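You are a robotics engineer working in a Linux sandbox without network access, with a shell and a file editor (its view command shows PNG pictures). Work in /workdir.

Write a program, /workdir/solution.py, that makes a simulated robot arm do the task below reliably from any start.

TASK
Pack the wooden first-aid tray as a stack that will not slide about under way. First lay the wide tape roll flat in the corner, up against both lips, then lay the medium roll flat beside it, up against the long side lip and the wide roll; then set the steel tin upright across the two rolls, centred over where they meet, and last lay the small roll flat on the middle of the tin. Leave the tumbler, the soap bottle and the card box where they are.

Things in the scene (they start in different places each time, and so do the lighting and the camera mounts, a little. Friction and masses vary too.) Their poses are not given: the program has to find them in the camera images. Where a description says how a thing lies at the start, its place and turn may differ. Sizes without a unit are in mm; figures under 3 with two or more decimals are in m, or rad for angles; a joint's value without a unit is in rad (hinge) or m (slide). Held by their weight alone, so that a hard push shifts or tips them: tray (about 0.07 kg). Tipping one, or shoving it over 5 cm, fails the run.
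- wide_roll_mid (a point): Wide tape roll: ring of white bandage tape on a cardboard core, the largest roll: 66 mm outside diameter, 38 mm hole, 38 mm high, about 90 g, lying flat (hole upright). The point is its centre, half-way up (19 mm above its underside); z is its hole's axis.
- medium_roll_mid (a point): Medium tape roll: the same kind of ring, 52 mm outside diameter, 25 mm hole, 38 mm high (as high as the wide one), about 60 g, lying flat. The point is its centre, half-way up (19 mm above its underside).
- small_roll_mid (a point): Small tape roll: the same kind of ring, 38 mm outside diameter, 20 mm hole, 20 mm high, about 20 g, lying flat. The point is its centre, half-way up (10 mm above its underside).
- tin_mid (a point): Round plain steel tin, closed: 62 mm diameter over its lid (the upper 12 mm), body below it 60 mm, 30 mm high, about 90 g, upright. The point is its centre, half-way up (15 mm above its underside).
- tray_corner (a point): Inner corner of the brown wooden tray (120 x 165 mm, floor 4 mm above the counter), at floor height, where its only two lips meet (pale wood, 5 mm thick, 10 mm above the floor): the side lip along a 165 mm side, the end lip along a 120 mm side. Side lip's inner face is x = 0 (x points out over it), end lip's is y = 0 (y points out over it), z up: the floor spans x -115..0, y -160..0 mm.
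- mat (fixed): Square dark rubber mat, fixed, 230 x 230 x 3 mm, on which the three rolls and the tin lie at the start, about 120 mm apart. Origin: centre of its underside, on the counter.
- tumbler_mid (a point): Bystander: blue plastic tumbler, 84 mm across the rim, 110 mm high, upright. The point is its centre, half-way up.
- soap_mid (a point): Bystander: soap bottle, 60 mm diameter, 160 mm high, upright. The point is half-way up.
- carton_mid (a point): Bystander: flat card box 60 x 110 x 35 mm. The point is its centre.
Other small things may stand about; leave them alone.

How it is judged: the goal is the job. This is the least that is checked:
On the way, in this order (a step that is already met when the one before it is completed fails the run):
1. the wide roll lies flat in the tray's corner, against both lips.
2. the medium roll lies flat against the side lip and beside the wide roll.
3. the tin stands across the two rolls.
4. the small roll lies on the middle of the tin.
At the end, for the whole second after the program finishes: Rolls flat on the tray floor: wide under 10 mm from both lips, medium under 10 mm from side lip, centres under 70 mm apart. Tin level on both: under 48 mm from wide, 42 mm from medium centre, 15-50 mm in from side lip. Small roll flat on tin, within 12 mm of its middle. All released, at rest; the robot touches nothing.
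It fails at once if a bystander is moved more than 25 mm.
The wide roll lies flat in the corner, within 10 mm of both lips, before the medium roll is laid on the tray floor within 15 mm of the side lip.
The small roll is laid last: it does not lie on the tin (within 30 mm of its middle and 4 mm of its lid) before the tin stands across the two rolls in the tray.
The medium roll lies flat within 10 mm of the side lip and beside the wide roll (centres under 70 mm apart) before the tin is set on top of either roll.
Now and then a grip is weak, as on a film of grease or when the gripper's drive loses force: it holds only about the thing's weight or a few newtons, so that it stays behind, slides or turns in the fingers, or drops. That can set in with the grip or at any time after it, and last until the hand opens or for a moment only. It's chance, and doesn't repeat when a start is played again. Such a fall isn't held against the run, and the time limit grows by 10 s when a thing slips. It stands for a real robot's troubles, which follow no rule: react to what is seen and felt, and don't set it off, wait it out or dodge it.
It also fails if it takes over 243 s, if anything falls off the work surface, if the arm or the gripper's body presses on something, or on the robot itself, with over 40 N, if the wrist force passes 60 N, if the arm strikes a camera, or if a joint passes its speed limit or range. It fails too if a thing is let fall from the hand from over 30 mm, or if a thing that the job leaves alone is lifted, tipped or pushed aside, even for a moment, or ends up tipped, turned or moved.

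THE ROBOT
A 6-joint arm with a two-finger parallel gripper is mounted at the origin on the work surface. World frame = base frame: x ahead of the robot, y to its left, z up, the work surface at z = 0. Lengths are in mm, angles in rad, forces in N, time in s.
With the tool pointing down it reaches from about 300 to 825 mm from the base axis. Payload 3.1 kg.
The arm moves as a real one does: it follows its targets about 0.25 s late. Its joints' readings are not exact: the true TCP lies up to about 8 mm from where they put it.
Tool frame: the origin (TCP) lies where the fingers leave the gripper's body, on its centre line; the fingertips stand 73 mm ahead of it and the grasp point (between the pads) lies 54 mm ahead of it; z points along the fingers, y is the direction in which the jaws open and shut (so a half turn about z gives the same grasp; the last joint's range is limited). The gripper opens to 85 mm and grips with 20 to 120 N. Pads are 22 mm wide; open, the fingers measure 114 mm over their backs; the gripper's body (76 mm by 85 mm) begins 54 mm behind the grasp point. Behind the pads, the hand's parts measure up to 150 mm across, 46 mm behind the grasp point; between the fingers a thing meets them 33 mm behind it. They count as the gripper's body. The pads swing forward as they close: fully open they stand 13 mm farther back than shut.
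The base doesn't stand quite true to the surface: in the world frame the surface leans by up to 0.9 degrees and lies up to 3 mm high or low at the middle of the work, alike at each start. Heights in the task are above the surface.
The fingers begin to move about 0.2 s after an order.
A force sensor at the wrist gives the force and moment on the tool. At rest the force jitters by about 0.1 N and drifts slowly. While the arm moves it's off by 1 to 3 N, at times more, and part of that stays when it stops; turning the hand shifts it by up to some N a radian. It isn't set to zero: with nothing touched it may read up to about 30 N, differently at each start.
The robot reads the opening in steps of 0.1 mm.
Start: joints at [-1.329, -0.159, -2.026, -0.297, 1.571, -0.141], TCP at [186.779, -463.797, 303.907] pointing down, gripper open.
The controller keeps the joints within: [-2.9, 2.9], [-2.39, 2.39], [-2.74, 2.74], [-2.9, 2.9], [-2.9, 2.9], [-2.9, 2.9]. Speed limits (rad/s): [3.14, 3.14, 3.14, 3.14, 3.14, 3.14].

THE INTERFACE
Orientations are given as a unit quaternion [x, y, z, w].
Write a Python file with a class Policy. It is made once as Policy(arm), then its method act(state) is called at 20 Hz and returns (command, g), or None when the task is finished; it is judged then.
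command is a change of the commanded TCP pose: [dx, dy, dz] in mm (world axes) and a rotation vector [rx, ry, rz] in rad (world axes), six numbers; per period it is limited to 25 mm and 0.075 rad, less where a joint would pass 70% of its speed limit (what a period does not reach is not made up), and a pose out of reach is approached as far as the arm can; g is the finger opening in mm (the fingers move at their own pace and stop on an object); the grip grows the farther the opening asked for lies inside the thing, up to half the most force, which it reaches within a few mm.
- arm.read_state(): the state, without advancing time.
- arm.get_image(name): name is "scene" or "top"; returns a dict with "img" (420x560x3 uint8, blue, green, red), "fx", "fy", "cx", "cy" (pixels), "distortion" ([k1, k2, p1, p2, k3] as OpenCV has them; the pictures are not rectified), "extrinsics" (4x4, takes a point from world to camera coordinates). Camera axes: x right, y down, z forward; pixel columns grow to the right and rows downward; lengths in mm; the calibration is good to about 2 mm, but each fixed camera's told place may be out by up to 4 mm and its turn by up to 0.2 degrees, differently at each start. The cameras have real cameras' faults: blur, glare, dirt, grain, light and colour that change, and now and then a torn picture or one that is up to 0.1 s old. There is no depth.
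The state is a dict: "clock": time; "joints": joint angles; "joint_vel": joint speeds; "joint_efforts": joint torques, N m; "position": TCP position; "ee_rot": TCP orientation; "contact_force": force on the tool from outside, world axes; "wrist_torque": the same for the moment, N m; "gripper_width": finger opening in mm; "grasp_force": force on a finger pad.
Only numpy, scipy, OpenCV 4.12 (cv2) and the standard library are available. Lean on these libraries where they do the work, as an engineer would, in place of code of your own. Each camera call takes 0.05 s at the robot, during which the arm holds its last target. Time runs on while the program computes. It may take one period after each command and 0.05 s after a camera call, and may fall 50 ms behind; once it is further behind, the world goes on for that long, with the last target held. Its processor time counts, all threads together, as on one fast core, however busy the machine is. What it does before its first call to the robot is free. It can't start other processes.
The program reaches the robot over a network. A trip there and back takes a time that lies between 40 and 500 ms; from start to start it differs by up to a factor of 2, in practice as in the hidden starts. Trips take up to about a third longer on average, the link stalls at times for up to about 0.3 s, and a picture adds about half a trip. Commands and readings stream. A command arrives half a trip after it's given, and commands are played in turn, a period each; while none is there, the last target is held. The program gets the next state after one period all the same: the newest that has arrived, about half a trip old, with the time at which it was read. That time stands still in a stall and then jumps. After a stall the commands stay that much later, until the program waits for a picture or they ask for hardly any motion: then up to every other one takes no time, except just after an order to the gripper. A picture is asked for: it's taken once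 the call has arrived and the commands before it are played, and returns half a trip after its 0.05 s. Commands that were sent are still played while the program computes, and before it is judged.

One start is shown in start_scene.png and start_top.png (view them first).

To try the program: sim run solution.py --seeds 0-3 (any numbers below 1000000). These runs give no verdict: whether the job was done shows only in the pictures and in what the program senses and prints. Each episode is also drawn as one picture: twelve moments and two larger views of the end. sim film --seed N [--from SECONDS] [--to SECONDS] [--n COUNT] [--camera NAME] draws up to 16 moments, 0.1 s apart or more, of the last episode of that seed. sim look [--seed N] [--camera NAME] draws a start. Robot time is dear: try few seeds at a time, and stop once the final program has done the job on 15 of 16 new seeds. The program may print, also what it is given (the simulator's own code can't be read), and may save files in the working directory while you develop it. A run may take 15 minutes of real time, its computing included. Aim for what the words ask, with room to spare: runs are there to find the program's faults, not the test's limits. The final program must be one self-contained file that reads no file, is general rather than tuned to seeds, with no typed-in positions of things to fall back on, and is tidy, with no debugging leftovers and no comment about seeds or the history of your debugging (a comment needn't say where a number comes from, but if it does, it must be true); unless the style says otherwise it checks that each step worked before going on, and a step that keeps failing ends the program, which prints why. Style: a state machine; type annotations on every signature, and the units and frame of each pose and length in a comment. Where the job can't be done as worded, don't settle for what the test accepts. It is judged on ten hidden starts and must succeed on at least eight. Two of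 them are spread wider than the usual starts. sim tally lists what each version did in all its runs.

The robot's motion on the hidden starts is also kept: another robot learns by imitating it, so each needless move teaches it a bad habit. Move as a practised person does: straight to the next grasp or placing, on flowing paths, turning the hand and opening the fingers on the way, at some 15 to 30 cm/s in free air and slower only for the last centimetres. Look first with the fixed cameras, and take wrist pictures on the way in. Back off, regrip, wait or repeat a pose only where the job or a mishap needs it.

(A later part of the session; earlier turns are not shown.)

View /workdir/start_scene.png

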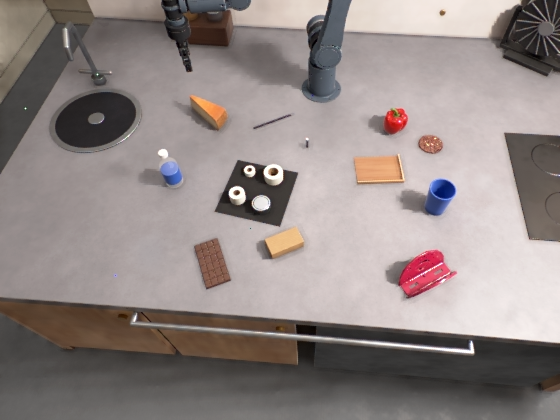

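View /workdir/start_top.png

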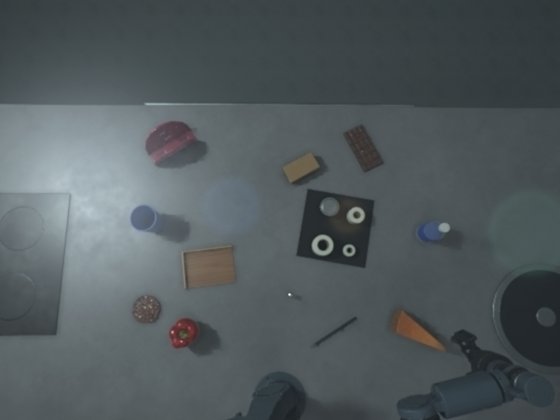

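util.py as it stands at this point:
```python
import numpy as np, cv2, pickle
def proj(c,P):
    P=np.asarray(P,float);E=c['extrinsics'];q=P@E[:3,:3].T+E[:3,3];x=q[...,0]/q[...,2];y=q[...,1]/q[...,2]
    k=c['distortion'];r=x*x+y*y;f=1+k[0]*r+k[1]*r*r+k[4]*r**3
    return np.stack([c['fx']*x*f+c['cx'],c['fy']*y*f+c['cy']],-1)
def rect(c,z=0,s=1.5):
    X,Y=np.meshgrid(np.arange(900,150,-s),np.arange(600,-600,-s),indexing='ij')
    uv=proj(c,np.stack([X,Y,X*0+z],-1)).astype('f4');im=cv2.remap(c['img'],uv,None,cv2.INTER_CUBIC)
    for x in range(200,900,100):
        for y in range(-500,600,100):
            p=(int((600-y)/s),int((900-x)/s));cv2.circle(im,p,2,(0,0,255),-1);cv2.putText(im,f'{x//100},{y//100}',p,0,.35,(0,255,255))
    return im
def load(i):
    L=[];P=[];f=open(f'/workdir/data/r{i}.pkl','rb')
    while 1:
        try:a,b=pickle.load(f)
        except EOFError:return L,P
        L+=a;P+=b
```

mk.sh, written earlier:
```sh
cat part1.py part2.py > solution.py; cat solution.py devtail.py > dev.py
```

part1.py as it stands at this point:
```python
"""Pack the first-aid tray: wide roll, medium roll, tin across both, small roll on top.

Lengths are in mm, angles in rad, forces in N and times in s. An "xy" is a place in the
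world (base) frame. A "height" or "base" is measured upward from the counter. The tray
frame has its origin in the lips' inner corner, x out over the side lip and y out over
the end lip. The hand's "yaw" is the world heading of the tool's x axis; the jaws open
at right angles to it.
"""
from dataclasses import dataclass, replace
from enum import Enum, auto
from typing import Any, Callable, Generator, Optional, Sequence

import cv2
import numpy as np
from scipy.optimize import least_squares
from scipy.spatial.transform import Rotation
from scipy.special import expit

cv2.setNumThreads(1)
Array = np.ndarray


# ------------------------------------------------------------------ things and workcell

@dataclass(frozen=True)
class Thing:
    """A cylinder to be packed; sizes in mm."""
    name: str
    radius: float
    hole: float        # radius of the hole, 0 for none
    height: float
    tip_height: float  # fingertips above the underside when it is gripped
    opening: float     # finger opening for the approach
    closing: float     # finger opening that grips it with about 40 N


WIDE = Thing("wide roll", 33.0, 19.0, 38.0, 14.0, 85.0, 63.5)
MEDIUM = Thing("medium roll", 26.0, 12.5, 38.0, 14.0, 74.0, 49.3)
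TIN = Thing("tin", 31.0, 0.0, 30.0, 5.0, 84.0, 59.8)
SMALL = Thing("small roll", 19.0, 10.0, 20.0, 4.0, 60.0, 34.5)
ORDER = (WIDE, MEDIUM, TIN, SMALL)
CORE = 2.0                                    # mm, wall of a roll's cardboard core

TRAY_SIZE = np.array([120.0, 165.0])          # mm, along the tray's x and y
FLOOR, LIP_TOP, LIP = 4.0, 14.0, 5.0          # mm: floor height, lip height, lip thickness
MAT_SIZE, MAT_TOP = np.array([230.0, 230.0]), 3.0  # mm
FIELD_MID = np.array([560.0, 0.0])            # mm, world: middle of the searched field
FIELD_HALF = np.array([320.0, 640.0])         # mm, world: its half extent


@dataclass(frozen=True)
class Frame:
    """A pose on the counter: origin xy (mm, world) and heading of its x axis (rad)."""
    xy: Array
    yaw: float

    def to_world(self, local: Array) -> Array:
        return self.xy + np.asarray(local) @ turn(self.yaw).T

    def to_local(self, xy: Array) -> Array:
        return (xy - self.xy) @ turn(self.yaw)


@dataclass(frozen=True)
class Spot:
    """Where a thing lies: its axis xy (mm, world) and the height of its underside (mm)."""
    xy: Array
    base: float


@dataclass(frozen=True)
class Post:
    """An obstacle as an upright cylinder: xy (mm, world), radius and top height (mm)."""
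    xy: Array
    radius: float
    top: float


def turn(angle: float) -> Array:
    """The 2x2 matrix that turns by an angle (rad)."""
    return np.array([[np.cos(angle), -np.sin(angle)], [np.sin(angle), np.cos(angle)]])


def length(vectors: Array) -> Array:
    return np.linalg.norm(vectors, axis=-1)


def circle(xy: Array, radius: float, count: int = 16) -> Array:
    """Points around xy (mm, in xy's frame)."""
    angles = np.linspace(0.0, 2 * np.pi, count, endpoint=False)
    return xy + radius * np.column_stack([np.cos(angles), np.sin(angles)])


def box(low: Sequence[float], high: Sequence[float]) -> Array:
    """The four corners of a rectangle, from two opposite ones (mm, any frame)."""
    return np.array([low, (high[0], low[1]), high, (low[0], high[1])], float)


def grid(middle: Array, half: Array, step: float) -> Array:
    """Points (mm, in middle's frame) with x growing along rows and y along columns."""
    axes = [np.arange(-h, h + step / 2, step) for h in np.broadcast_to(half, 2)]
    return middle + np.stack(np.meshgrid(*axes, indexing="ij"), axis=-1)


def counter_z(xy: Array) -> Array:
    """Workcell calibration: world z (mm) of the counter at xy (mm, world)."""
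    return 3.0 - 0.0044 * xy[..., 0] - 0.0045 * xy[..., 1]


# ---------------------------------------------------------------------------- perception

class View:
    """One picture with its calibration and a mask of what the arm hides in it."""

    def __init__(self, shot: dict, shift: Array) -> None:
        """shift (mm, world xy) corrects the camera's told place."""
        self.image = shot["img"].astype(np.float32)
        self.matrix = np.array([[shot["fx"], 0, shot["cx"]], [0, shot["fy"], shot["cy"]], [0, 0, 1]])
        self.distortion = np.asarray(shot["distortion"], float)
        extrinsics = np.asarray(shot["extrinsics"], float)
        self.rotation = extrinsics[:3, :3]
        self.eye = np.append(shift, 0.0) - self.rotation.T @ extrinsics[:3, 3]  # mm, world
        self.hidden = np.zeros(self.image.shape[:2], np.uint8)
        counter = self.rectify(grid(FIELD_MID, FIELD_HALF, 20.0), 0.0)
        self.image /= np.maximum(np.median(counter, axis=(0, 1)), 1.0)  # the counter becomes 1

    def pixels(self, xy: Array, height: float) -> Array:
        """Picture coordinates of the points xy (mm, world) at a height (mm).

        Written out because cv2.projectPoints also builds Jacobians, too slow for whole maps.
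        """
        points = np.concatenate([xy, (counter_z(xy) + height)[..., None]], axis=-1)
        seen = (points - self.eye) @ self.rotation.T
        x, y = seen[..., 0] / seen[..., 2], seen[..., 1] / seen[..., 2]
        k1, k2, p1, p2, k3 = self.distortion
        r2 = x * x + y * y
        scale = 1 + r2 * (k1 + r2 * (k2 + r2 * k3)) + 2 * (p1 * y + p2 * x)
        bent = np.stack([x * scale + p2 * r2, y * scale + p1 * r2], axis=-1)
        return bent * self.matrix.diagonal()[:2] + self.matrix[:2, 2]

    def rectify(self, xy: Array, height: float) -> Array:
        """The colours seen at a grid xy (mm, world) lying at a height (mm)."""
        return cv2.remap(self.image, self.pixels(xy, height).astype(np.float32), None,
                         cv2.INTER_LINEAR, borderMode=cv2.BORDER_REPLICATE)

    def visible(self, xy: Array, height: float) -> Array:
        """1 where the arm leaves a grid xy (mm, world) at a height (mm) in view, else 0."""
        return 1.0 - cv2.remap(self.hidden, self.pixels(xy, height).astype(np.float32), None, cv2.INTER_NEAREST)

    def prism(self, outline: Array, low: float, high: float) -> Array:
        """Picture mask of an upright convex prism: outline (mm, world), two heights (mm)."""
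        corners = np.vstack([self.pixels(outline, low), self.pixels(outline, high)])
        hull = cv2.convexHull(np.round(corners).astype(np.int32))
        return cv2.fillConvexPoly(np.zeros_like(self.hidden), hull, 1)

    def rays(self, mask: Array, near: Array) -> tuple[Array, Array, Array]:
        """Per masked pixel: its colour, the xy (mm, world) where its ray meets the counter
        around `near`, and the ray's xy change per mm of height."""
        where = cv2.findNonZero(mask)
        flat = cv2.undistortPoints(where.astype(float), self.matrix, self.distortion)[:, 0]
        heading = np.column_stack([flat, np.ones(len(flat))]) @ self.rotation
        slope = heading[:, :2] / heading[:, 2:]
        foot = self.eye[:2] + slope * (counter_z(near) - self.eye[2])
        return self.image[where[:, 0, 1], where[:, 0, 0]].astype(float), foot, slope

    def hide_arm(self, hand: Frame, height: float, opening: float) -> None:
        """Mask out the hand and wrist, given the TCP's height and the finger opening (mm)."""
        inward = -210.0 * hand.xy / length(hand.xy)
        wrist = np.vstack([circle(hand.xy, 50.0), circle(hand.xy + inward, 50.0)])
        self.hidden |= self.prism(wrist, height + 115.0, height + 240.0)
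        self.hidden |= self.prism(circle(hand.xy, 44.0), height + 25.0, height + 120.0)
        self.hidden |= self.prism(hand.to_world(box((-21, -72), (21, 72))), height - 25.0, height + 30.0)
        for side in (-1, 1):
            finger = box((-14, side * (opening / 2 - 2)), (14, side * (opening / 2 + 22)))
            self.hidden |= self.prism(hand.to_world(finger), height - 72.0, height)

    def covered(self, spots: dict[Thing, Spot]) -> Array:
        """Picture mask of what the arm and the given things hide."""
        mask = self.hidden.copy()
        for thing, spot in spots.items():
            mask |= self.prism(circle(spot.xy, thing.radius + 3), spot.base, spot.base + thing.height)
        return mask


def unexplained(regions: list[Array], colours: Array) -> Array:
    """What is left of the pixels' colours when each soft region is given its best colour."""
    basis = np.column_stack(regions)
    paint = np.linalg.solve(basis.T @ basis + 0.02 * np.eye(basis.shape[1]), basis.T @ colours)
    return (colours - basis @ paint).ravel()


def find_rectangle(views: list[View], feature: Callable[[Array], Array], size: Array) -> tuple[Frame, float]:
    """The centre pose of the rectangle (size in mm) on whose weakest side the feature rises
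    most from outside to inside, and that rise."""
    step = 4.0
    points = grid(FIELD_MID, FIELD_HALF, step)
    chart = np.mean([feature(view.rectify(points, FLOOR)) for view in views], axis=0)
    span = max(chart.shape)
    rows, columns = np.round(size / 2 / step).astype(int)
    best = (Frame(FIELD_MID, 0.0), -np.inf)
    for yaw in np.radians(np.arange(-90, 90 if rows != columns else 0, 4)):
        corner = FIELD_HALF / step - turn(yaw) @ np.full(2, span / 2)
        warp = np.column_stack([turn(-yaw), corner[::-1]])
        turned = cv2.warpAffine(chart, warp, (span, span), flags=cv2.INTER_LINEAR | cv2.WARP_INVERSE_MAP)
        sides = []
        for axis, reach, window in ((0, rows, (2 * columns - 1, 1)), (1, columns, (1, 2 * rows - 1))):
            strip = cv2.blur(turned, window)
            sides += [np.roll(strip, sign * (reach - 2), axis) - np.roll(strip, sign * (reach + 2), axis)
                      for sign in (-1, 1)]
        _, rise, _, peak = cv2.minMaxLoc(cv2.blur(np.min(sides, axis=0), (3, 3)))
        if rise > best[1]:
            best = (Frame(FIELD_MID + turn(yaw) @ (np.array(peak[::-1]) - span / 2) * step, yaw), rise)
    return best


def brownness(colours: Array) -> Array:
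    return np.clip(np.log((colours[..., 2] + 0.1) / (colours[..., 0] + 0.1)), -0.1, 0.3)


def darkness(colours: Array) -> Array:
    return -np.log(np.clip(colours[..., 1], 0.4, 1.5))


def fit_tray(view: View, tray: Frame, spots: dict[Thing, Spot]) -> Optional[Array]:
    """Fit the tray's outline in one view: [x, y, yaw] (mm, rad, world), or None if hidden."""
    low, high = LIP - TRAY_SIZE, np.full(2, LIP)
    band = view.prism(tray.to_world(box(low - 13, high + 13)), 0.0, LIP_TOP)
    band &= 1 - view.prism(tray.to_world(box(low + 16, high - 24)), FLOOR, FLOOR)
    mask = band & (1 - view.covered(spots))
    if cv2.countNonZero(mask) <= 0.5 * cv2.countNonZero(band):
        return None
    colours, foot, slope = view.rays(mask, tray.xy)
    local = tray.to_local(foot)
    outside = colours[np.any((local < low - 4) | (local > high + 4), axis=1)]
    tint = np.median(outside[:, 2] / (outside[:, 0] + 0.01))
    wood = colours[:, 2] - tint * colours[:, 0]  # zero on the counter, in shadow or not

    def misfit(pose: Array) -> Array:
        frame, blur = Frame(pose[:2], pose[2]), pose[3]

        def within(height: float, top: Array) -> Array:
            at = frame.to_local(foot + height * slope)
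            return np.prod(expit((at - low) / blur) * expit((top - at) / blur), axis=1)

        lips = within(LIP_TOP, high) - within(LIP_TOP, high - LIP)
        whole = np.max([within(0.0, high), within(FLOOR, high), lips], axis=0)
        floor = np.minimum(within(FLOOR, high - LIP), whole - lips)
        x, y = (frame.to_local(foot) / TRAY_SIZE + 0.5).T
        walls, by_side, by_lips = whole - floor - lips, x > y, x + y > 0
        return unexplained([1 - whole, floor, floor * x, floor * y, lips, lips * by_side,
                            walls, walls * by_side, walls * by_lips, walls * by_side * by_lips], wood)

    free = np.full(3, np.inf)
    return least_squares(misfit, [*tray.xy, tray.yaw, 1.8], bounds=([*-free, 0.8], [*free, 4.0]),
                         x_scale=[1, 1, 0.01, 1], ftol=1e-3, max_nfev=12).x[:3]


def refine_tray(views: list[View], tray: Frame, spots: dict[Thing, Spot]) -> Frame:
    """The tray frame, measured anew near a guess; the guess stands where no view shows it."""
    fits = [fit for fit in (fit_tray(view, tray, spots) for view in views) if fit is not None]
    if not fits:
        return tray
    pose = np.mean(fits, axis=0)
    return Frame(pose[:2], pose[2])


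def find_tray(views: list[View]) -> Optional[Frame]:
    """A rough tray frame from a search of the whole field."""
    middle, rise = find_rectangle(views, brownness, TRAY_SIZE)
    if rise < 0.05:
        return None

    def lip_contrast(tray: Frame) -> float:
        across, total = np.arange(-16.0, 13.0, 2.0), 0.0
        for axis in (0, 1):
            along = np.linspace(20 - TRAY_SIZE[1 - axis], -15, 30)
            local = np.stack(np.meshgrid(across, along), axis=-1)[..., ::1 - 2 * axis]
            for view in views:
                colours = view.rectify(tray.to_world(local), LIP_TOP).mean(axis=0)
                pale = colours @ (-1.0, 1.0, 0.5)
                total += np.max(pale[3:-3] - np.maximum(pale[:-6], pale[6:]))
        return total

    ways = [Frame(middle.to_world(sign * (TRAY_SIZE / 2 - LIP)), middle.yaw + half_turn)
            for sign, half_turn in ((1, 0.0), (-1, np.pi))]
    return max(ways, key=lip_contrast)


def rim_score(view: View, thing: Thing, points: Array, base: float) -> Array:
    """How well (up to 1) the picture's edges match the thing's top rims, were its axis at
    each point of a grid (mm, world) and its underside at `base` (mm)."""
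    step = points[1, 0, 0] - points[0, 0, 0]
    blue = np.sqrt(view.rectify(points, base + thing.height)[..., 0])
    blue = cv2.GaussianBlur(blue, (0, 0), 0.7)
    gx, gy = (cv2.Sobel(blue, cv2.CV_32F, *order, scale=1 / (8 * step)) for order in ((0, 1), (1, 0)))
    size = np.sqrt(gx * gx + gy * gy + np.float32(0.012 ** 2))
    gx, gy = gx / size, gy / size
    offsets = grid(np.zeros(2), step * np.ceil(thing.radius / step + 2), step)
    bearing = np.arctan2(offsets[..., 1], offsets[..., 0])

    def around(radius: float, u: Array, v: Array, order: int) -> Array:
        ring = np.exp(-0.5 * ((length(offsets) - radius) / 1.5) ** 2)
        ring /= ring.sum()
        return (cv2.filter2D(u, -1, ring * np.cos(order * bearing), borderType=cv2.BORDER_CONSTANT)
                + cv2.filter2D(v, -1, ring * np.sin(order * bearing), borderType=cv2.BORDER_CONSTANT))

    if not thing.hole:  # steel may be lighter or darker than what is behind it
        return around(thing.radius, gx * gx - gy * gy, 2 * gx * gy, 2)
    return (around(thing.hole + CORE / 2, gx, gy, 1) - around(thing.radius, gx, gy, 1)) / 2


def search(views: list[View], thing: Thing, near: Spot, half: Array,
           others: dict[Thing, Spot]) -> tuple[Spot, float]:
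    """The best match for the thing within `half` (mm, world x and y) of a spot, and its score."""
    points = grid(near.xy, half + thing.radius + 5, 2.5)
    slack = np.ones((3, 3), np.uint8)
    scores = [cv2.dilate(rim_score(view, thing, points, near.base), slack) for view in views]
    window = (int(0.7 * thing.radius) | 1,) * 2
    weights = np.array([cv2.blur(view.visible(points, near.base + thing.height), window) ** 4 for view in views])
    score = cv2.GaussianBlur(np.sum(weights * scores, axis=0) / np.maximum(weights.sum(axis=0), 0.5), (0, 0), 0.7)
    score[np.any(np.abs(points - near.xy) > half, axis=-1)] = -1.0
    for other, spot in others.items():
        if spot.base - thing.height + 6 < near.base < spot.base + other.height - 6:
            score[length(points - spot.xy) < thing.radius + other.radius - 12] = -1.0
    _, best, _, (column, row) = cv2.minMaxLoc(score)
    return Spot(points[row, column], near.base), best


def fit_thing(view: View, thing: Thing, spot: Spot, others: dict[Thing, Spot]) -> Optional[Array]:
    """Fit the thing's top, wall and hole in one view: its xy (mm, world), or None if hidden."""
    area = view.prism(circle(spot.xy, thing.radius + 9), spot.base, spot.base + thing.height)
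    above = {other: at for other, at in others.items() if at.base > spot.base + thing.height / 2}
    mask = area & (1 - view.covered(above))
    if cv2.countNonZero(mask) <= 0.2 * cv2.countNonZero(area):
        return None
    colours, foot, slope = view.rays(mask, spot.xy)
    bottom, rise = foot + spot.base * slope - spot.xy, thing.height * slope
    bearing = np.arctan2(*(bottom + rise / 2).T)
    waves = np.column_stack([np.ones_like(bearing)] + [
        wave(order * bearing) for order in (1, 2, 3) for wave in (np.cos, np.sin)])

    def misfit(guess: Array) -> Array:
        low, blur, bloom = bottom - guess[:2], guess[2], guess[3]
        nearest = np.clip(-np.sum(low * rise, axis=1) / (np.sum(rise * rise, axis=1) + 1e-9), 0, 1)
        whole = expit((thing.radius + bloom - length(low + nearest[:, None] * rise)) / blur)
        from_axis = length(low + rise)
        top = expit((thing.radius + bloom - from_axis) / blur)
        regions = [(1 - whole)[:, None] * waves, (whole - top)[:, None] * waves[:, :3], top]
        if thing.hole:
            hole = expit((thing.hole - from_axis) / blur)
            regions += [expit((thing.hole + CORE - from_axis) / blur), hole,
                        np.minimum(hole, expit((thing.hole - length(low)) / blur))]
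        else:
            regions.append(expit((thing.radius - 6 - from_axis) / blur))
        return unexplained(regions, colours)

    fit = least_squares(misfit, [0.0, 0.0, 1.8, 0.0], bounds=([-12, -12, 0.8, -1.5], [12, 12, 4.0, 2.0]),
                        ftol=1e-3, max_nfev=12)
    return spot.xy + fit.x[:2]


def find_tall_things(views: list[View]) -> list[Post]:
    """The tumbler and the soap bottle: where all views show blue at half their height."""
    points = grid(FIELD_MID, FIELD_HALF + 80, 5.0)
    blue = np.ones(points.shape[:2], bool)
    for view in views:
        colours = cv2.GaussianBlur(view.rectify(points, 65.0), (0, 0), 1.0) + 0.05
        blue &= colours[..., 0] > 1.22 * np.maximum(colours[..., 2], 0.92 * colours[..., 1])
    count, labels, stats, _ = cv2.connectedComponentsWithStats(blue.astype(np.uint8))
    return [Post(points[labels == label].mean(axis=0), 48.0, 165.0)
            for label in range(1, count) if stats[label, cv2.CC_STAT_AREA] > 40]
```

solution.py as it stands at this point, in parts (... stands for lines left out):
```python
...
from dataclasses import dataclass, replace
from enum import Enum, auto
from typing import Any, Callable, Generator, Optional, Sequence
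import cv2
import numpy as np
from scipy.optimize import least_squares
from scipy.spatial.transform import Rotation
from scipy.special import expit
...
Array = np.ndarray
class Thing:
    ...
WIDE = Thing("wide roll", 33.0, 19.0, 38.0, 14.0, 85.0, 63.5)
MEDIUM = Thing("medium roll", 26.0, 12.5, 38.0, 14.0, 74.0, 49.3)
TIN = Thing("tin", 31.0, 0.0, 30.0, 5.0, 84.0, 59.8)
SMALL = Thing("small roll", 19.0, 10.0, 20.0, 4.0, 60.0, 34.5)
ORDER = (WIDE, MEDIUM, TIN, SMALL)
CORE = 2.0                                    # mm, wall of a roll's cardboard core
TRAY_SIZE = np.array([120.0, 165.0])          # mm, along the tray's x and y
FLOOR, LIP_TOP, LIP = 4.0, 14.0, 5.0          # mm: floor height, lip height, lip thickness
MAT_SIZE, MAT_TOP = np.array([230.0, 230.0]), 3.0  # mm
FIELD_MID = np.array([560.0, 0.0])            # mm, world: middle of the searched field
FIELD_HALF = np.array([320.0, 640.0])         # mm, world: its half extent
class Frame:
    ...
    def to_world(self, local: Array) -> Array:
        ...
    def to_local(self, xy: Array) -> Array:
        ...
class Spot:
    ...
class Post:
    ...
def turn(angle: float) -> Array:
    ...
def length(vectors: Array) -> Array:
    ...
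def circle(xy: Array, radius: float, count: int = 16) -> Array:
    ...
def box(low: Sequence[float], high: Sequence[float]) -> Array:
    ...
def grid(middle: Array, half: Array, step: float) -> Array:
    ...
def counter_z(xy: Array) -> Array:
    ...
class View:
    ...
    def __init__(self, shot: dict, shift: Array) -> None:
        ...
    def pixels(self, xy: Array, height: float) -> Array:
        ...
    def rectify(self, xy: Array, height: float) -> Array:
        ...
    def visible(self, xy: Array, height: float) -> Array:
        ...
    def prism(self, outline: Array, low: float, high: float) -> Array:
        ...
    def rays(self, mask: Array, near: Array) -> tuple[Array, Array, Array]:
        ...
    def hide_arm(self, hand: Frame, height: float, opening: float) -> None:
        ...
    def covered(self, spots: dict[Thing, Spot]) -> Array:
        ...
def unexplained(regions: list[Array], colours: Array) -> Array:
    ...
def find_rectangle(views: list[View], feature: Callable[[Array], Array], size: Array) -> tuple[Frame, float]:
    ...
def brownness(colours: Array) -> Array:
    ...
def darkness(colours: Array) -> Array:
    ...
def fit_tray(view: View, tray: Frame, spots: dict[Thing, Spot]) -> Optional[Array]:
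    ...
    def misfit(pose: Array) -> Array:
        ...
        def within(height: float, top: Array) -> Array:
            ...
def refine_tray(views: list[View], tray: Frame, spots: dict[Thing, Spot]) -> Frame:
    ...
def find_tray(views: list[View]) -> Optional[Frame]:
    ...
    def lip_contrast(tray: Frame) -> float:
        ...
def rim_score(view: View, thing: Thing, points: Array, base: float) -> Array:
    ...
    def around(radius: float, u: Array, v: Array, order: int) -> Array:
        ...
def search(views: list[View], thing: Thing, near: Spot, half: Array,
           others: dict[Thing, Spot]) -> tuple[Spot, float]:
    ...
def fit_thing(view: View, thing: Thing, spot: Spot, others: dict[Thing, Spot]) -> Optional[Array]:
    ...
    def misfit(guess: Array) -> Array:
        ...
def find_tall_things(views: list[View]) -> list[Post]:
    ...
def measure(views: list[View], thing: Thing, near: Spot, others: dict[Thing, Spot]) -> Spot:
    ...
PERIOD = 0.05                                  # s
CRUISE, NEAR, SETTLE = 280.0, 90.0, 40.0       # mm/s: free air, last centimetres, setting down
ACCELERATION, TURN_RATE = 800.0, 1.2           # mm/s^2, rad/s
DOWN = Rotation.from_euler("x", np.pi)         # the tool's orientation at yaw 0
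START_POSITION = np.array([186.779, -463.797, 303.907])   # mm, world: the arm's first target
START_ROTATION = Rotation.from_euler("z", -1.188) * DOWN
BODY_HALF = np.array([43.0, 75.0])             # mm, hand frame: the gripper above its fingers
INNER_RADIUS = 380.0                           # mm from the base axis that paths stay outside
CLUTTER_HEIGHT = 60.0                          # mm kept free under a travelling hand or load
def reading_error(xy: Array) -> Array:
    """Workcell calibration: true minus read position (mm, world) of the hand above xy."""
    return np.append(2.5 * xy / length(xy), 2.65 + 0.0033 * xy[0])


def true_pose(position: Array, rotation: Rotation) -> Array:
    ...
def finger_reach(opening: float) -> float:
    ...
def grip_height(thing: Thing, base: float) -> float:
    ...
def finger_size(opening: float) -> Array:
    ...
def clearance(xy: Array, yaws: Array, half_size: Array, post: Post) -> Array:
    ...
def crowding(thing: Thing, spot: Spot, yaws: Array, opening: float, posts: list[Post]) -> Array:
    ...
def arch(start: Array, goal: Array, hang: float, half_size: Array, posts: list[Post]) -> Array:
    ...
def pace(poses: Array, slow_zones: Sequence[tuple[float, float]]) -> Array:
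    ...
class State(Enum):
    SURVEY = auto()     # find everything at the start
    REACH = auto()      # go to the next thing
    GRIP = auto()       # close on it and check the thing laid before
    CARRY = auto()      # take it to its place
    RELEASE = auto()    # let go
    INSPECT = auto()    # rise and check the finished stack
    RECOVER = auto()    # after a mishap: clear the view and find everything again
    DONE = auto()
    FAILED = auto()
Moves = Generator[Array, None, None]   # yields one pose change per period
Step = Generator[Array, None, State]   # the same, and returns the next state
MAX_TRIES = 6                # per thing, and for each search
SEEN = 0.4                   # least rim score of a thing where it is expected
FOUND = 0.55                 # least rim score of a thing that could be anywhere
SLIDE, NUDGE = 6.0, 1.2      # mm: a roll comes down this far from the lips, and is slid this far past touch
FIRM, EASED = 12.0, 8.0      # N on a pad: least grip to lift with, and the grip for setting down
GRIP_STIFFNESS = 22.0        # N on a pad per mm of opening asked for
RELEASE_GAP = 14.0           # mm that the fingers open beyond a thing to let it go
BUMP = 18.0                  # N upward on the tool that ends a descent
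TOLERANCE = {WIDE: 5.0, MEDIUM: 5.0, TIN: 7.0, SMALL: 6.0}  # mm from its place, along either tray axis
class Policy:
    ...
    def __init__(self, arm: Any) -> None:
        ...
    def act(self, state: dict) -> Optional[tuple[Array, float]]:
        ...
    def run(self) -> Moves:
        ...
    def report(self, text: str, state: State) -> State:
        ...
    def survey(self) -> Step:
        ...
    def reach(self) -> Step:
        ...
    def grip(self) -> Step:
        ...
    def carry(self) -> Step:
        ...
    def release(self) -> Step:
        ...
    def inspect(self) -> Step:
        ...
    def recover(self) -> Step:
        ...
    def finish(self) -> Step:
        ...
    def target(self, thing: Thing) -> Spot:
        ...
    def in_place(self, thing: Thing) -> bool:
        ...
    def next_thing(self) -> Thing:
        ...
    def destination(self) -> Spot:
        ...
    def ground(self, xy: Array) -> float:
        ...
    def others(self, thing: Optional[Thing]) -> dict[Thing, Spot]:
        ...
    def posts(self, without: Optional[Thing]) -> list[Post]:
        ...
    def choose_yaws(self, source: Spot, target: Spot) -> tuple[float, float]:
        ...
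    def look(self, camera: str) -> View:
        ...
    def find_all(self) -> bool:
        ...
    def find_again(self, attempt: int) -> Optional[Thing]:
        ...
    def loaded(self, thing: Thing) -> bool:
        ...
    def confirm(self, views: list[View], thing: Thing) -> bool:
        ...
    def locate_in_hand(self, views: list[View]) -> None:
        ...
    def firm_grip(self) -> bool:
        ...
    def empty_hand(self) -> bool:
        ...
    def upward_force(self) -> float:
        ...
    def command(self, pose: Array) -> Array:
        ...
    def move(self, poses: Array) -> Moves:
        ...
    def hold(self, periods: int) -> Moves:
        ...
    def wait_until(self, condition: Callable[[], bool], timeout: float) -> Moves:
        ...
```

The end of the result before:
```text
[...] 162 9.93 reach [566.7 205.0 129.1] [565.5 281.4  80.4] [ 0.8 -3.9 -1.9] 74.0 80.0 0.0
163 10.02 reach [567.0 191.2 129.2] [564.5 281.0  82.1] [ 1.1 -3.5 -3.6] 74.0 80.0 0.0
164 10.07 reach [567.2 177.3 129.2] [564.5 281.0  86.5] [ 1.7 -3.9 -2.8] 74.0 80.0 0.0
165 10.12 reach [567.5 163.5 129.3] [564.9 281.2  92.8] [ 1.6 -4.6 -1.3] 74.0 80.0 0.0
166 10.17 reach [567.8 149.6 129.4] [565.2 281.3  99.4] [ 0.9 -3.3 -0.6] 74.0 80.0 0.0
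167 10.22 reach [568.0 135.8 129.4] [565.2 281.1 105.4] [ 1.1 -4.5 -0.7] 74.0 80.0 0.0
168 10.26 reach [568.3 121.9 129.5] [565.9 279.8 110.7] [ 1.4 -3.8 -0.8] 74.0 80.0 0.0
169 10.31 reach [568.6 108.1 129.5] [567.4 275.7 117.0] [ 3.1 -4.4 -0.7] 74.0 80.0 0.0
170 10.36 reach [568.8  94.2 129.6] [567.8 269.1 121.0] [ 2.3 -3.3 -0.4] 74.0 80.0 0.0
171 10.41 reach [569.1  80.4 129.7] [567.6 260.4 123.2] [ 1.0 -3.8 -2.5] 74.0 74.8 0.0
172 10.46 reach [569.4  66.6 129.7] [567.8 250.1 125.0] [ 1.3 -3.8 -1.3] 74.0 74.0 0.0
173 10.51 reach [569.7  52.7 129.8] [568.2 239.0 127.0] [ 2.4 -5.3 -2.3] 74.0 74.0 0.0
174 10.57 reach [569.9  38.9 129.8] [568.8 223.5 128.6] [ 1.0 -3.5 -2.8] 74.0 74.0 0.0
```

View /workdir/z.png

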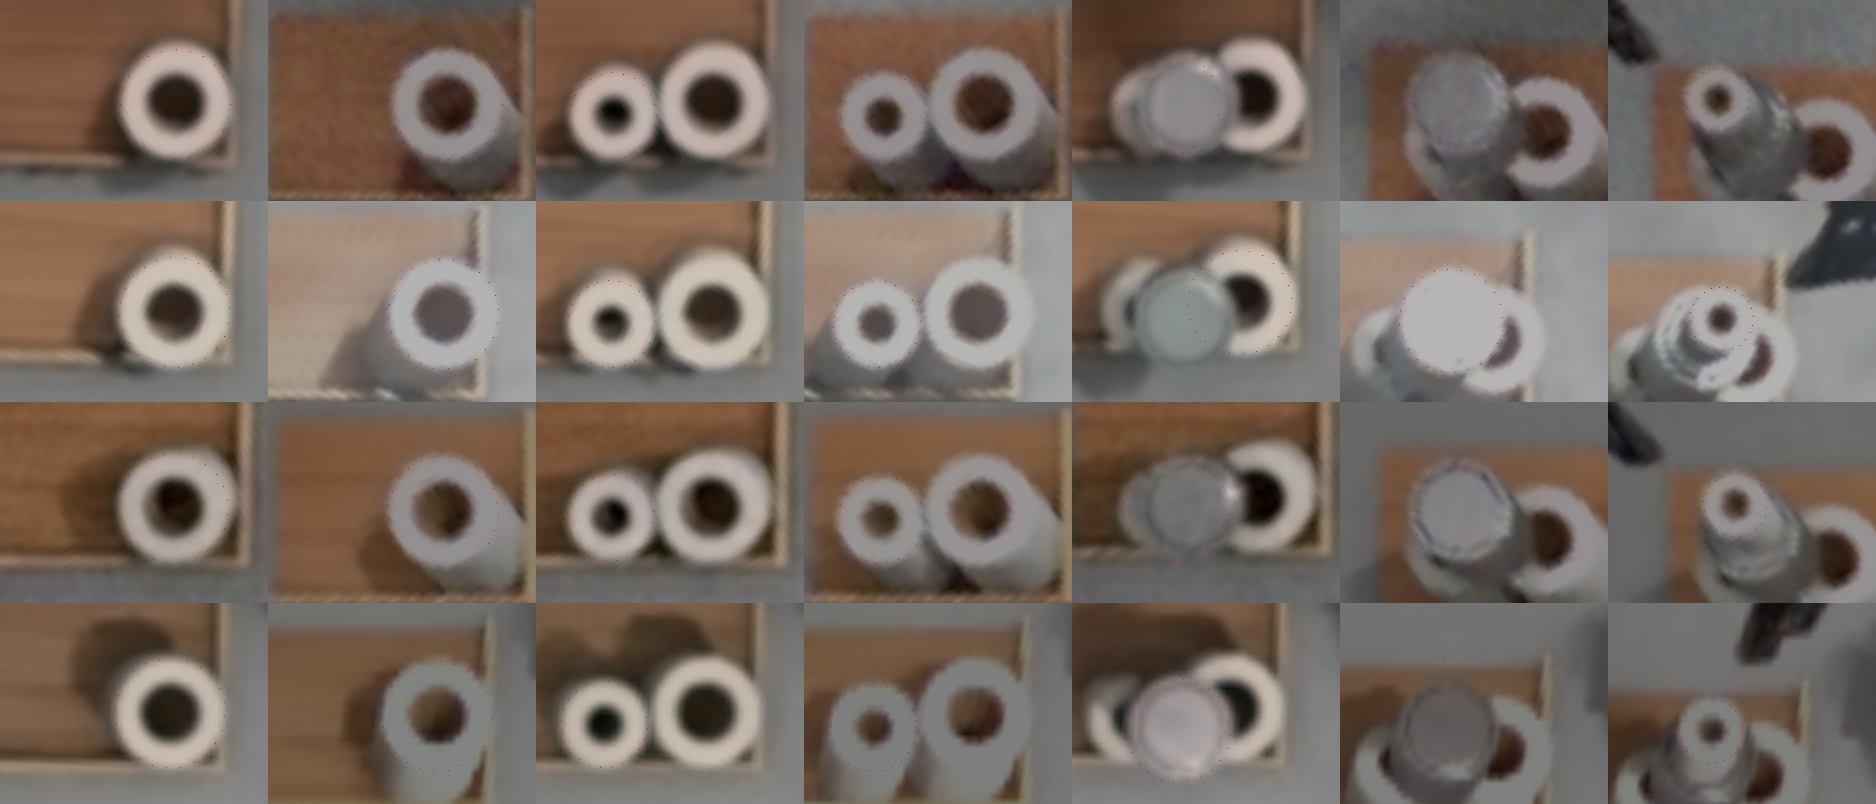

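```bash
cd /workdir; cat dev.py > cal.py; cat >> cal.py <<'E'
    def carry(s):
        yield from s.hold(10);s.look('scene')
        p=s.pose+(0,0,60,0)
        for q in [p]+[np.array([x,y,p[2],w]) for x,y,w in[(450,-280,0),(450,0,0),(450,280,0),(450,0,0),(650,0,0),(650,280,0),(650,0,0),(650,-280,0),(650,0,0),(550,0,0),(550,0,.6),(550,0,-.6),(450,0,0)]]:
            yield from s.move(np.array([s.pose,q+(0,0,15,0),q]));yield from s.hold(14);s.look('scene')
        yield from s.move(np.array([s.pose,p,p-(0,0,58,0)]));yield from s.hold(14)
        return State.DONE
E
sim run cal.py --seeds 1-3 | grep -v drawn; cat > calan.py <<'E'
import os,sys;os.environ['OPENBLAS_NUM_THREADS']='1'
from solution import *;from util import load
np.set_printoptions(precision=1,suppress=True,linewidth=220,floatmode='fixed')
rows=[]
for i in sys.argv[1:]:
  L,P=load(i);o=[];print(i,L[5]['par'])
  for n,c,st,k in P[2:]:
    l=L[min(k,len(L)-1)];v=View(c,l['par']);p=true_pose(st['position'],Rotation.from_quat(st['ee_rot']))
    v.hide_arm(Frame(p[:2],p[3]),p[2],st['gripper_width']);s=Spot(p[:2],p[2]-grip_height(WIDE,0))
    x0=fit_thing(v,WIDE,s,{});xy=fit_thing(v,WIDE,Spot(x0,s.base),{})
    print(p,x0-p[:2],xy-p[:2],st['position']-L[k-1]['p'],round(st['grasp_force']))
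    G=grid(p[:2],np.array([60,50]),.6);im=np.clip(v.rectify(G,s.base+38)*110,0,255).astype('u1');im[...,1]//=(2-v.visible(G,s.base+38)).astype('u1')
    for q in circle(xy,33,24):cv2.circle(im,tuple(np.round((q-G[0,0])/.6).astype(int)[::-1].tolist()),1,(0,0,255),-1)
    o.append(im)
  rows.append(np.hstack(o[:9]))
cv2.imwrite('z.png',np.vstack(rows))
E
python3 calan.py 94371 25457 42422
```

View /workdir/z.png

```text
seed 1: ran (46.67 s, 0.32 s of it while the program computed)
  peaks (forces smoothed over 0.04 s; joint_speed as a share of its limit): {'wrist_N': 7.15, 'joint_speed': 0.38}
  printed:
    ID 94371
      inhand -0.49 [-0.4 -0.6] [0. 0.]
seed 2: ran (48.06 s, 0.29 s of it while the program computed)
  peaks (forces smoothed over 0.04 s; joint_speed as a share of its limit): {'wrist_N': 17.39, 'joint_speed': 0.37}
  printed:
    ID 25457
      inhand -0.07 [ 0.2 -1.8] [0. 0.]
seed 3: ran (48.76 s, 0.32 s of it while the program computed)
  peaks (forces smoothed over 0.04 s; joint_speed as a share of its limit): {'wrist_N': 9.71, 'joint_speed': 0.38}
  printed:
    ID 42422
      inhand 0.0 [-0.1 -3.9] [0. 0.]
3 run
94371 [-5.1  1.5]
[ 603.6 -163.4   84.6   -0.5] [-0.7 -0.9] [-0.7 -0.9] [0.8 0.8 1.2] 40
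[ 603.6 -163.4   84.6   -0.5] [-0.8 -0.9] [-0.7 -0.9] [0.8 0.8 1.2] 40
[ 602.9 -165.1  144.1   -0.5] [-1.0 -1.6] [-1.0 -1.6] [ 0.1 -0.9  0.6] 40
[ 450.1 -279.9  143.5    0.0] [ 1.7 -0.9] [ 1.8 -0.8] [0.1 0.1 0.1] 40
[450.0  -0.0 143.5  -0.0] [ 1.2 -0.9] [ 1.1 -0.8] [ 0.0 -0.0  0.1] 40
[450.0 280.0 143.4  -0.0] [ 6.1 -6.8] [ 5.6 -4.7] [-0.0  0.0 -0.0] 40
[450.0   0.0 143.5   0.0] [ 2.3 -1.5] [ 2.3 -1.6] [0.0 0.0 0.1] 40
[650.0   0.0 143.4   0.0] [ 1.3 -4.2] [ 1.2 -4.1] [-0.0  0.0 -0.0] 40
[650.0 280.0 143.5  -0.0] [ 3.9 -6.5] [ 3.9 -6.5] [ 0.0 -0.0  0.0] 40
[650.0   0.0 143.5   0.0] [ 1.2 -4.0] [ 1.2 -4.0] [0.0 0.0 0.1] 40
[ 649.9 -280.0  143.4    0.0] [ 4.9 -0.1] [4.2 0.6] [-0.1 -0.0 -0.0] 40
[650.0  -0.1 143.5  -0.0] [ 1.2 -4.1] [ 1.2 -4.1] [ 0.0 -0.1  0.1] 40
[550.0  -0.0 143.6  -0.0] [-1.0 -7.3] [-0.8 -8.0] [ 0.0 -0.0  0.1] 40
[550.0  -0.0 143.5   0.6] [ 2.3 -3.8] [ 2.2 -3.6] [-0.0 -0.0  0.1] 40
[550.1  -0.1 143.7  -0.6] [ 1.1 -2.1] [ 1.1 -2.1] [ 0.1 -0.1  0.2] 40
[450.0  -0.0 143.5  -0.0] [ 0.8 -1.0] [ 0.7 -0.9] [ 0.0 -0.0  0.0] 40
25457 [ 2.5 -0.9]
[512.2 124.7  85.4  -0.1] [ 1.0 -3.8] [ 0.9 -3.7] [0.5 1.8 1.9] 62
[512.2 124.6  85.4  -0.1] [ 1.1 -3.7] [ 0.9 -3.7] [0.5 1.8 1.9] 62
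[512.0 122.9 143.8  -0.1] [ 1.0 -4.0] [ 1.1 -3.9] [0.3 0.0 0.4] 62
[ 450.0 -280.0  143.5    0.0] [-1.6 -1.2] [-1.6 -1.2] [-0.0  0.0  0.0] 62
[450.0  -0.0 143.5  -0.0] [ 0.1 -3.1] [ 0.1 -3.1] [ 0.0 -0.0  0.0] 62
[450.0 279.9 143.5  -0.0] [ 2.8 -4.2] [ 2.5 -4.1] [-0.0 -0.1  0.0] 62
[450.0   0.0 143.5   0.0] [-0.2 -3.0] [-0.3 -3.0] [0.0 0.0 0.1] 62
[649.9   0.0 143.4   0.0] [ 2.5 -4.2] [ 2.5 -4.1] [-0.1  0.0  0.0] 62
[650.0 280.0 143.5  -0.0] [ 3.0 -6.4] [ 3.1 -6.0] [ 0.0 -0.0  0.0] 62
[650.0   0.0 143.5   0.0] [ 2.2 -4.1] [ 2.3 -4.1] [0.0 0.0 0.1] 62
[ 649.3 -281.5  143.5   -0.0] [-0.4 -2.2] [-0.5 -2.2] [-0.7 -1.5  0.1] 62
[650.0  -0.1 143.5  -0.0] [ 2.3 -4.4] [ 2.3 -4.4] [ 0.0 -0.1  0.1] 62
[550.2  -0.0 144.3  -0.0] [ 2.1 -4.3] [ 2.0 -4.2] [ 0.2 -0.0  0.8] 62
[550.0  -0.0 143.5   0.6] [ 0.3 -4.9] [ 0.3 -4.9] [ 0.0 -0.0  0.1] 62
[550.1  -0.0 143.5  -0.6] [6.7 6.2] [7.7 8.3] [ 0.1 -0.0  0.1] 62
[450.0  -0.0 143.5  -0.0] [ 0.1 -3.1] [ 0.0 -3.1] [ 0.0 -0.0  0.0] 62
42422 [-1.5 -1.6]
[ 439.3 -323.2   84.6    0.0] [-0.6 -4.5] [-0.6 -4.6] [1.4 1.0 1.1] 36
[ 439.3 -323.2   84.6    0.0] [-0.7 -4.5] [-0.7 -4.6] [1.4 1.0 1.1] 36
[ 437.9 -324.3  143.7    0.0] [-0.5 -5.0] [-0.4 -5.0] [ 0.1 -0.2  0.2] 35
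[ 450.4 -279.4  143.5    0.0] [ 0.1 -4.8] [-0.2 -5.0] [0.4 0.6 0.0] 35
[450.0  -0.0 143.5  -0.0] [ 2.4 -7.1] [ 2.4 -7.0] [ 0.0 -0.0  0.1] 35
[450.0 280.0 143.4  -0.0] [ 4.5 -8.6] [ 4.3 -8.3] [-0.0 -0.0  0.0] 36
[450.0   0.0 143.5   0.0] [ 2.2 -7.0] [ 2.2 -6.9] [0.0 0.0 0.0] 36
[649.9   0.0 143.5   0.0] [ 3.4 -8.8] [ 3.3 -8.8] [-0.1  0.0  0.0] 36
[650.0 280.0 143.5  -0.0] [-2.9 -1.9] [-3.1 -1.9] [-0.0 -0.0  0.0] 36
[650.0   0.0 143.5   0.0] [ 3.1 -8.4] [ 3.0 -8.4] [0.0 0.0 0.1] 36
[ 650.0 -280.0  143.4    0.0] [-1.0 -6.9] [-1.0 -6.9] [-0.0  0.0  0.0] 36
[650.0   0.0 143.5  -0.0] [ 3.5 -8.9] [ 3.6 -8.9] [0.0 0.0 0.0] 36
[550.2  -0.0 144.1  -0.0] [ 2.1 -8.1] [ 2.2 -8.2] [ 0.2 -0.0  0.6] 36
[550.1  -0.0 143.6   0.6] [ 2.0 -6.0] [ 2.0 -6.0] [ 0.1 -0.0  0.1] 36
[550.0  -0.0 143.5  -0.6] [  1.6 -12.0] [  1.4 -10.8] [ 0.0 -0.0  0.1] 36
[450.0  -0.0 143.5  -0.0] [ 2.4 -7.0] [ 2.4 -6.9] [ 0.0 -0.0  0.0] 36
```

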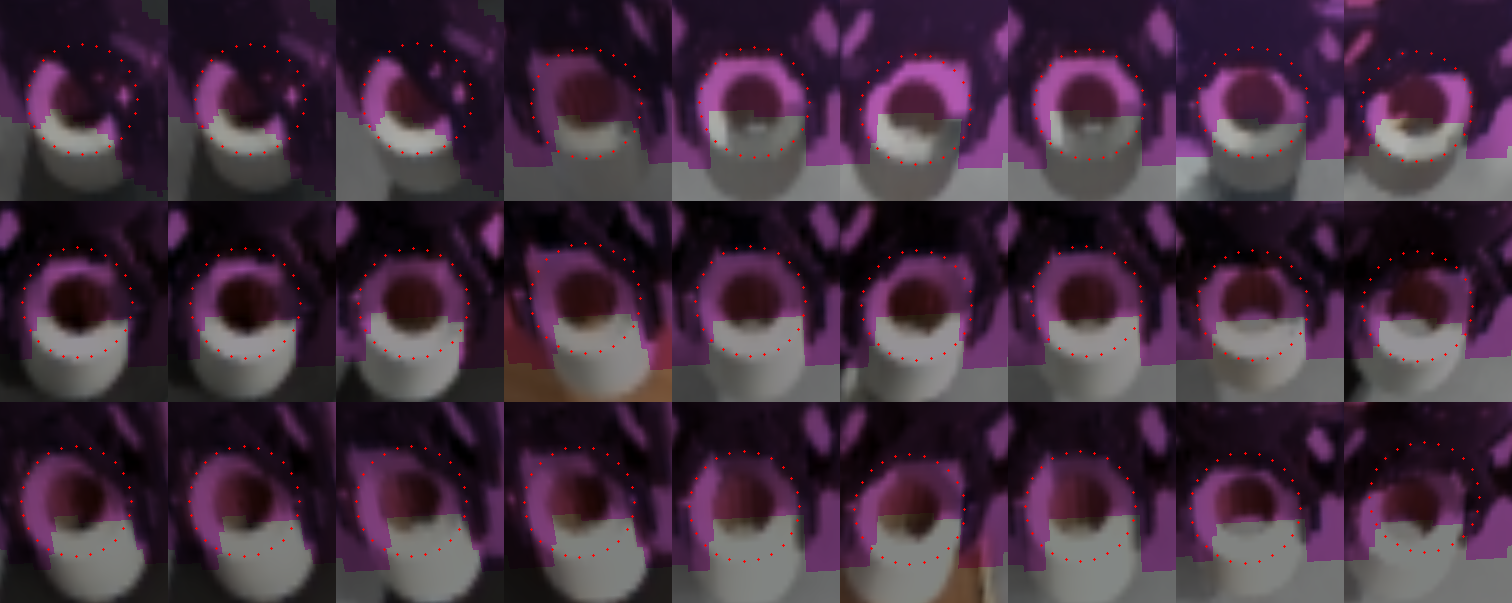

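```bash
cd /workdir; for i in 94371 25457 42422; do mv data/r$i.pkl data/rc$i.pkl; done; cp data/r92383.pkl data/ro92383.pkl; python3 - <<'E'
s=open('part1.py').read()
def sub(a,b,new):
    global s
    i=s.index(a);j=s.index(b,i);s=s[:i]+new+s[j:]
s=s.replace("3.0 - 0.0044 * xy[..., 0] - 0.0045 * xy[..., 1]","2.0 - 0.0077 * xy[..., 0] - 0.0044 * xy[..., 1]")
sub("    blue = np.sqrt(view","    offsets = grid",'''    chart = np.sqrt(view.rectify(points, base + thing.height))
    chart = cv2.GaussianBlur(chart[..., 0] if thing.hole else chart, (0, 0), 1.5 / step)  # wood is dark in blue
    gx, gy = (np.atleast_3d(cv2.Sobel(chart, cv2.CV_32F, *order, scale=1 / (8 * step)))
              for order in ((0, 1), (1, 0)))
    size = np.sqrt(np.sum(gx * gx + gy * gy, axis=2, keepdims=True) + np.float32(faint ** 2))
    gx, gy = gx / size, gy / size
''')
s=s.replace("points: Array, base: float) -> Array:","points: Array, base: float, faint: float = 0.012) -> Array:").replace('''and its underside at `base` (mm)."""
    step''','''and its underside at `base` (mm). Edges steeper than
    `faint` (per mm) count about alike."""
    step''')
s=s.replace("gx * gx - gy * gy, 2 * gx * gy, 2)","np.sum(gx * gx - gy * gy, axis=2), np.sum(2 * gx * gy, axis=2), 2)")
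s=s.replace('''def fit_thing(''','''def fit_rims(views: list[View], thing: Thing, near: Spot, reach: float) -> Array:
    """The thing's xy (mm, world) within `reach` (mm) of a spot, from its rims alone: less exact
    than fit_thing, but not misled by fingers or by rolls underneath."""
    points = grid(near.xy, reach + thing.radius + 6, 1.0)
    score = np.sum([rim_score(view, thing, points, near.base, 0.025) for view in views], axis=0)
    score[length(points - near.xy) > reach] = -len(views)
    return np.average(points, axis=(0, 1), weights=np.exp(200 * (score - score.max())))


def fit_thing(''')
s=s.replace("return np.average(points, axis=(0, 1), weights=np.exp(200 * (score - score.max())))","return np.average(points.reshape(-1, 2), axis=0, weights=np.exp(200 * (score - score.max())).ravel())")
open('part1.py','w').write(s)
s=open('part2.py').read()
s=s.replace("np.append(2.5 * xy / length(xy), 2.65 + 0.0033 * xy[0])","np.array([0.008 * xy[1], -0.008 * xy[0], 1.65])")
open('part2.py','w').write(s)
s=open('calan.py').read()
s=s.replace("xy=fit_thing(v,WIDE,Spot(x0,s.base),{})","xy=fit_rims([v],WIDE,s,10)").replace("l['par'])","l['par']+(1.2,0))")
open('calan.py','w').write(s)
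E
sh mk.sh; python3 calan.py c94371 c25457 c42422
```

```text
c94371 [-5.1  1.5]
[ 599.9 -167.6   84.6   -0.5] [2.2 2.6] [4.0 1.9] [0.8 0.8 1.2] 40
[ 599.9 -167.6   84.6   -0.5] [2.2 2.6] [3.9 1.9] [0.8 0.8 1.2] 40
[ 599.2 -169.2  144.0   -0.5] [1.9 2.1] [3.5 1.2] [ 0.1 -0.9  0.6] 40
[ 445.7 -282.2  143.5    0.0] [ 0.6 -0.7] [4.7 1.0] [0.1 0.1 0.1] 40
[447.5  -3.6 143.5  -0.0] [2.9 2.6] [5.4 0.8] [ 0.0 -0.0  0.1] 40
[450.1 275.1 143.4  -0.0] [ 3.3 -0.5] [4.9 1.5] [-0.0  0.0 -0.0] 40
[447.5  -3.5 143.5   0.0] [2.9 2.8] [5.5 1.0] [0.0 0.0 0.1] 40
[647.5  -5.1 143.4   0.0] [2.8 1.6] [5.2 1.1] [-0.0  0.0 -0.0] 40
[649.9 273.8 143.4  -0.0] [2.7 0.6] [2.4 0.2] [ 0.0 -0.0  0.0] 40
[647.5  -5.1 143.5   0.0] [2.8 1.7] [5.2 1.1] [0.0 0.0 0.1] 40
[ 645.4 -284.2  143.4    0.0] [ 0.2 -2.7] [3.0 3.9] [-0.1 -0.0 -0.0] 40
[647.5  -5.2 143.5  -0.0] [2.9 1.6] [5.2 1.0] [ 0.0 -0.1  0.1] 40
[547.5  -4.4 143.5  -0.0] [ 0.3 -1.6] [6.0 1.0] [ 0.0 -0.0  0.1] 40
[547.5  -4.4 143.5   0.6] [5.8 2.9] [ 2.6 -1.3] [-0.0 -0.0  0.1] 40
[547.6  -4.4 143.6  -0.6] [2.9 2.2] [3.3 2.0] [ 0.1 -0.1  0.2] 40
[447.5  -3.6 143.5  -0.0] [3.0 2.6] [5.4 0.9] [ 0.0 -0.0  0.0] 40
c25457 [ 2.5 -0.9]
[510.7 120.0  85.3  -0.1] [2.0 1.3] [4.0 1.2] [0.5 1.8 1.9] 62
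[510.7 120.0  85.3  -0.1] [2.1 1.3] [4.0 1.3] [0.5 1.8 1.9] 62
[510.6 118.2 143.8  -0.1] [1.4 0.9] [3.4 0.9] [0.3 0.0 0.4] 62
[ 445.6 -282.2  143.4    0.0] [1.3 0.5] [3.5 0.1] [-0.0  0.0  0.0] 62
[447.5  -3.6 143.5  -0.0] [1.3 0.6] [2.6 0.5] [ 0.0 -0.0  0.0] 62
[450.1 275.0 143.4  -0.0] [1.5 1.5] [2.5 2.2] [-0.0 -0.1  0.0] 62
[447.5  -3.5 143.5   0.0] [1.1 0.7] [2.6 0.8] [0.0 0.0 0.1] 62
[647.4  -5.2 143.4   0.0] [3.8 1.3] [6.3 0.7] [-0.1  0.0  0.0] 62
[649.9 273.8 143.4  -0.0] [2.6 0.9] [4.3 1.2] [ 0.0 -0.0  0.0] 62
[647.5  -5.1 143.5   0.0] [3.6 1.4] [6.1 0.6] [0.0 0.0 0.1] 62
[ 644.8 -285.7  143.5   -0.0] [1.4 1.0] [3.4 2.2] [-0.7 -1.5  0.1] 62
[647.5  -5.2 143.5  -0.0] [3.7 1.1] [6.3 0.7] [ 0.0 -0.1  0.1] 62
[547.7  -4.4 144.2  -0.0] [2.1 0.3] [3.9 0.5] [ 0.2 -0.0  0.8] 62
[547.5  -4.4 143.5   0.6] [ 2.3 -0.4] [2.8 0.9] [ 0.0 -0.0  0.1] 62
[547.6  -4.4 143.5  -0.6] [2.0 2.2] [4.6 1.3] [ 0.1 -0.0  0.1] 62
[447.5  -3.6 143.4  -0.0] [1.4 0.6] [2.6 0.6] [ 0.0 -0.0  0.0] 62
c42422 [-1.5 -1.6]
[ 434.7 -325.2   84.6    0.0] [ 2.5 -3.8] [ 5.5 -4.3] [1.4 1.0 1.1] 36
[ 434.7 -325.2   84.6    0.0] [ 2.4 -3.8] [ 5.4 -4.3] [1.4 1.0 1.1] 36
[ 433.4 -326.3  143.7    0.0] [ 2.9 -3.8] [ 4.3 -5.4] [ 0.1 -0.2  0.2] 35
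[ 446.0 -281.7  143.5    0.0] [ 4.0 -3.2] [ 4.6 -4.1] [0.4 0.6 0.0] 35
[447.5  -3.6 143.5  -0.0] [ 4.0 -3.7] [ 3.9 -4.2] [ 0.0 -0.0  0.1] 35
[450.1 275.1 143.4  -0.0] [ 2.3 -3.3] [ 4.3 -2.6] [-0.0 -0.0  0.0] 36
[447.5  -3.6 143.4   0.0] [ 4.0 -3.6] [ 3.8 -4.1] [0.0 0.0 0.0] 36
[647.4  -5.1 143.4   0.0] [ 5.1 -3.8] [ 7.6 -3.8] [-0.1  0.0  0.0] 36
[649.9 273.8 143.4  -0.0] [ 2.6 -4.6] [ 5.3 -3.0] [-0.0 -0.0  0.0] 36
[647.5  -5.1 143.5   0.0] [ 4.9 -3.5] [ 7.7 -3.7] [0.0 0.0 0.1] 36
[ 645.5 -284.2  143.4    0.0] [ 2.8 -3.6] [ 4.3 -2.3] [-0.0  0.0  0.0] 36
[647.5  -5.2 143.4  -0.0] [ 5.3 -3.8] [ 7.5 -3.8] [0.0 0.0 0.0] 36
[547.7  -4.4 144.1  -0.0] [ 3.5 -3.5] [ 4.9 -4.1] [ 0.2 -0.0  0.6] 36
[547.6  -4.4 143.5   0.6] [ 2.8 -4.4] [ 5.0 -3.0] [ 0.1 -0.0  0.1] 36
[547.5  -4.4 143.5  -0.6] [ 3.3 -3.1] [ 4.7 -4.4] [ 0.0 -0.0  0.1] 36
[447.5  -3.6 143.4  -0.0] [ 4.0 -3.7] [ 3.9 -4.1] [ 0.0 -0.0  0.0] 36
```

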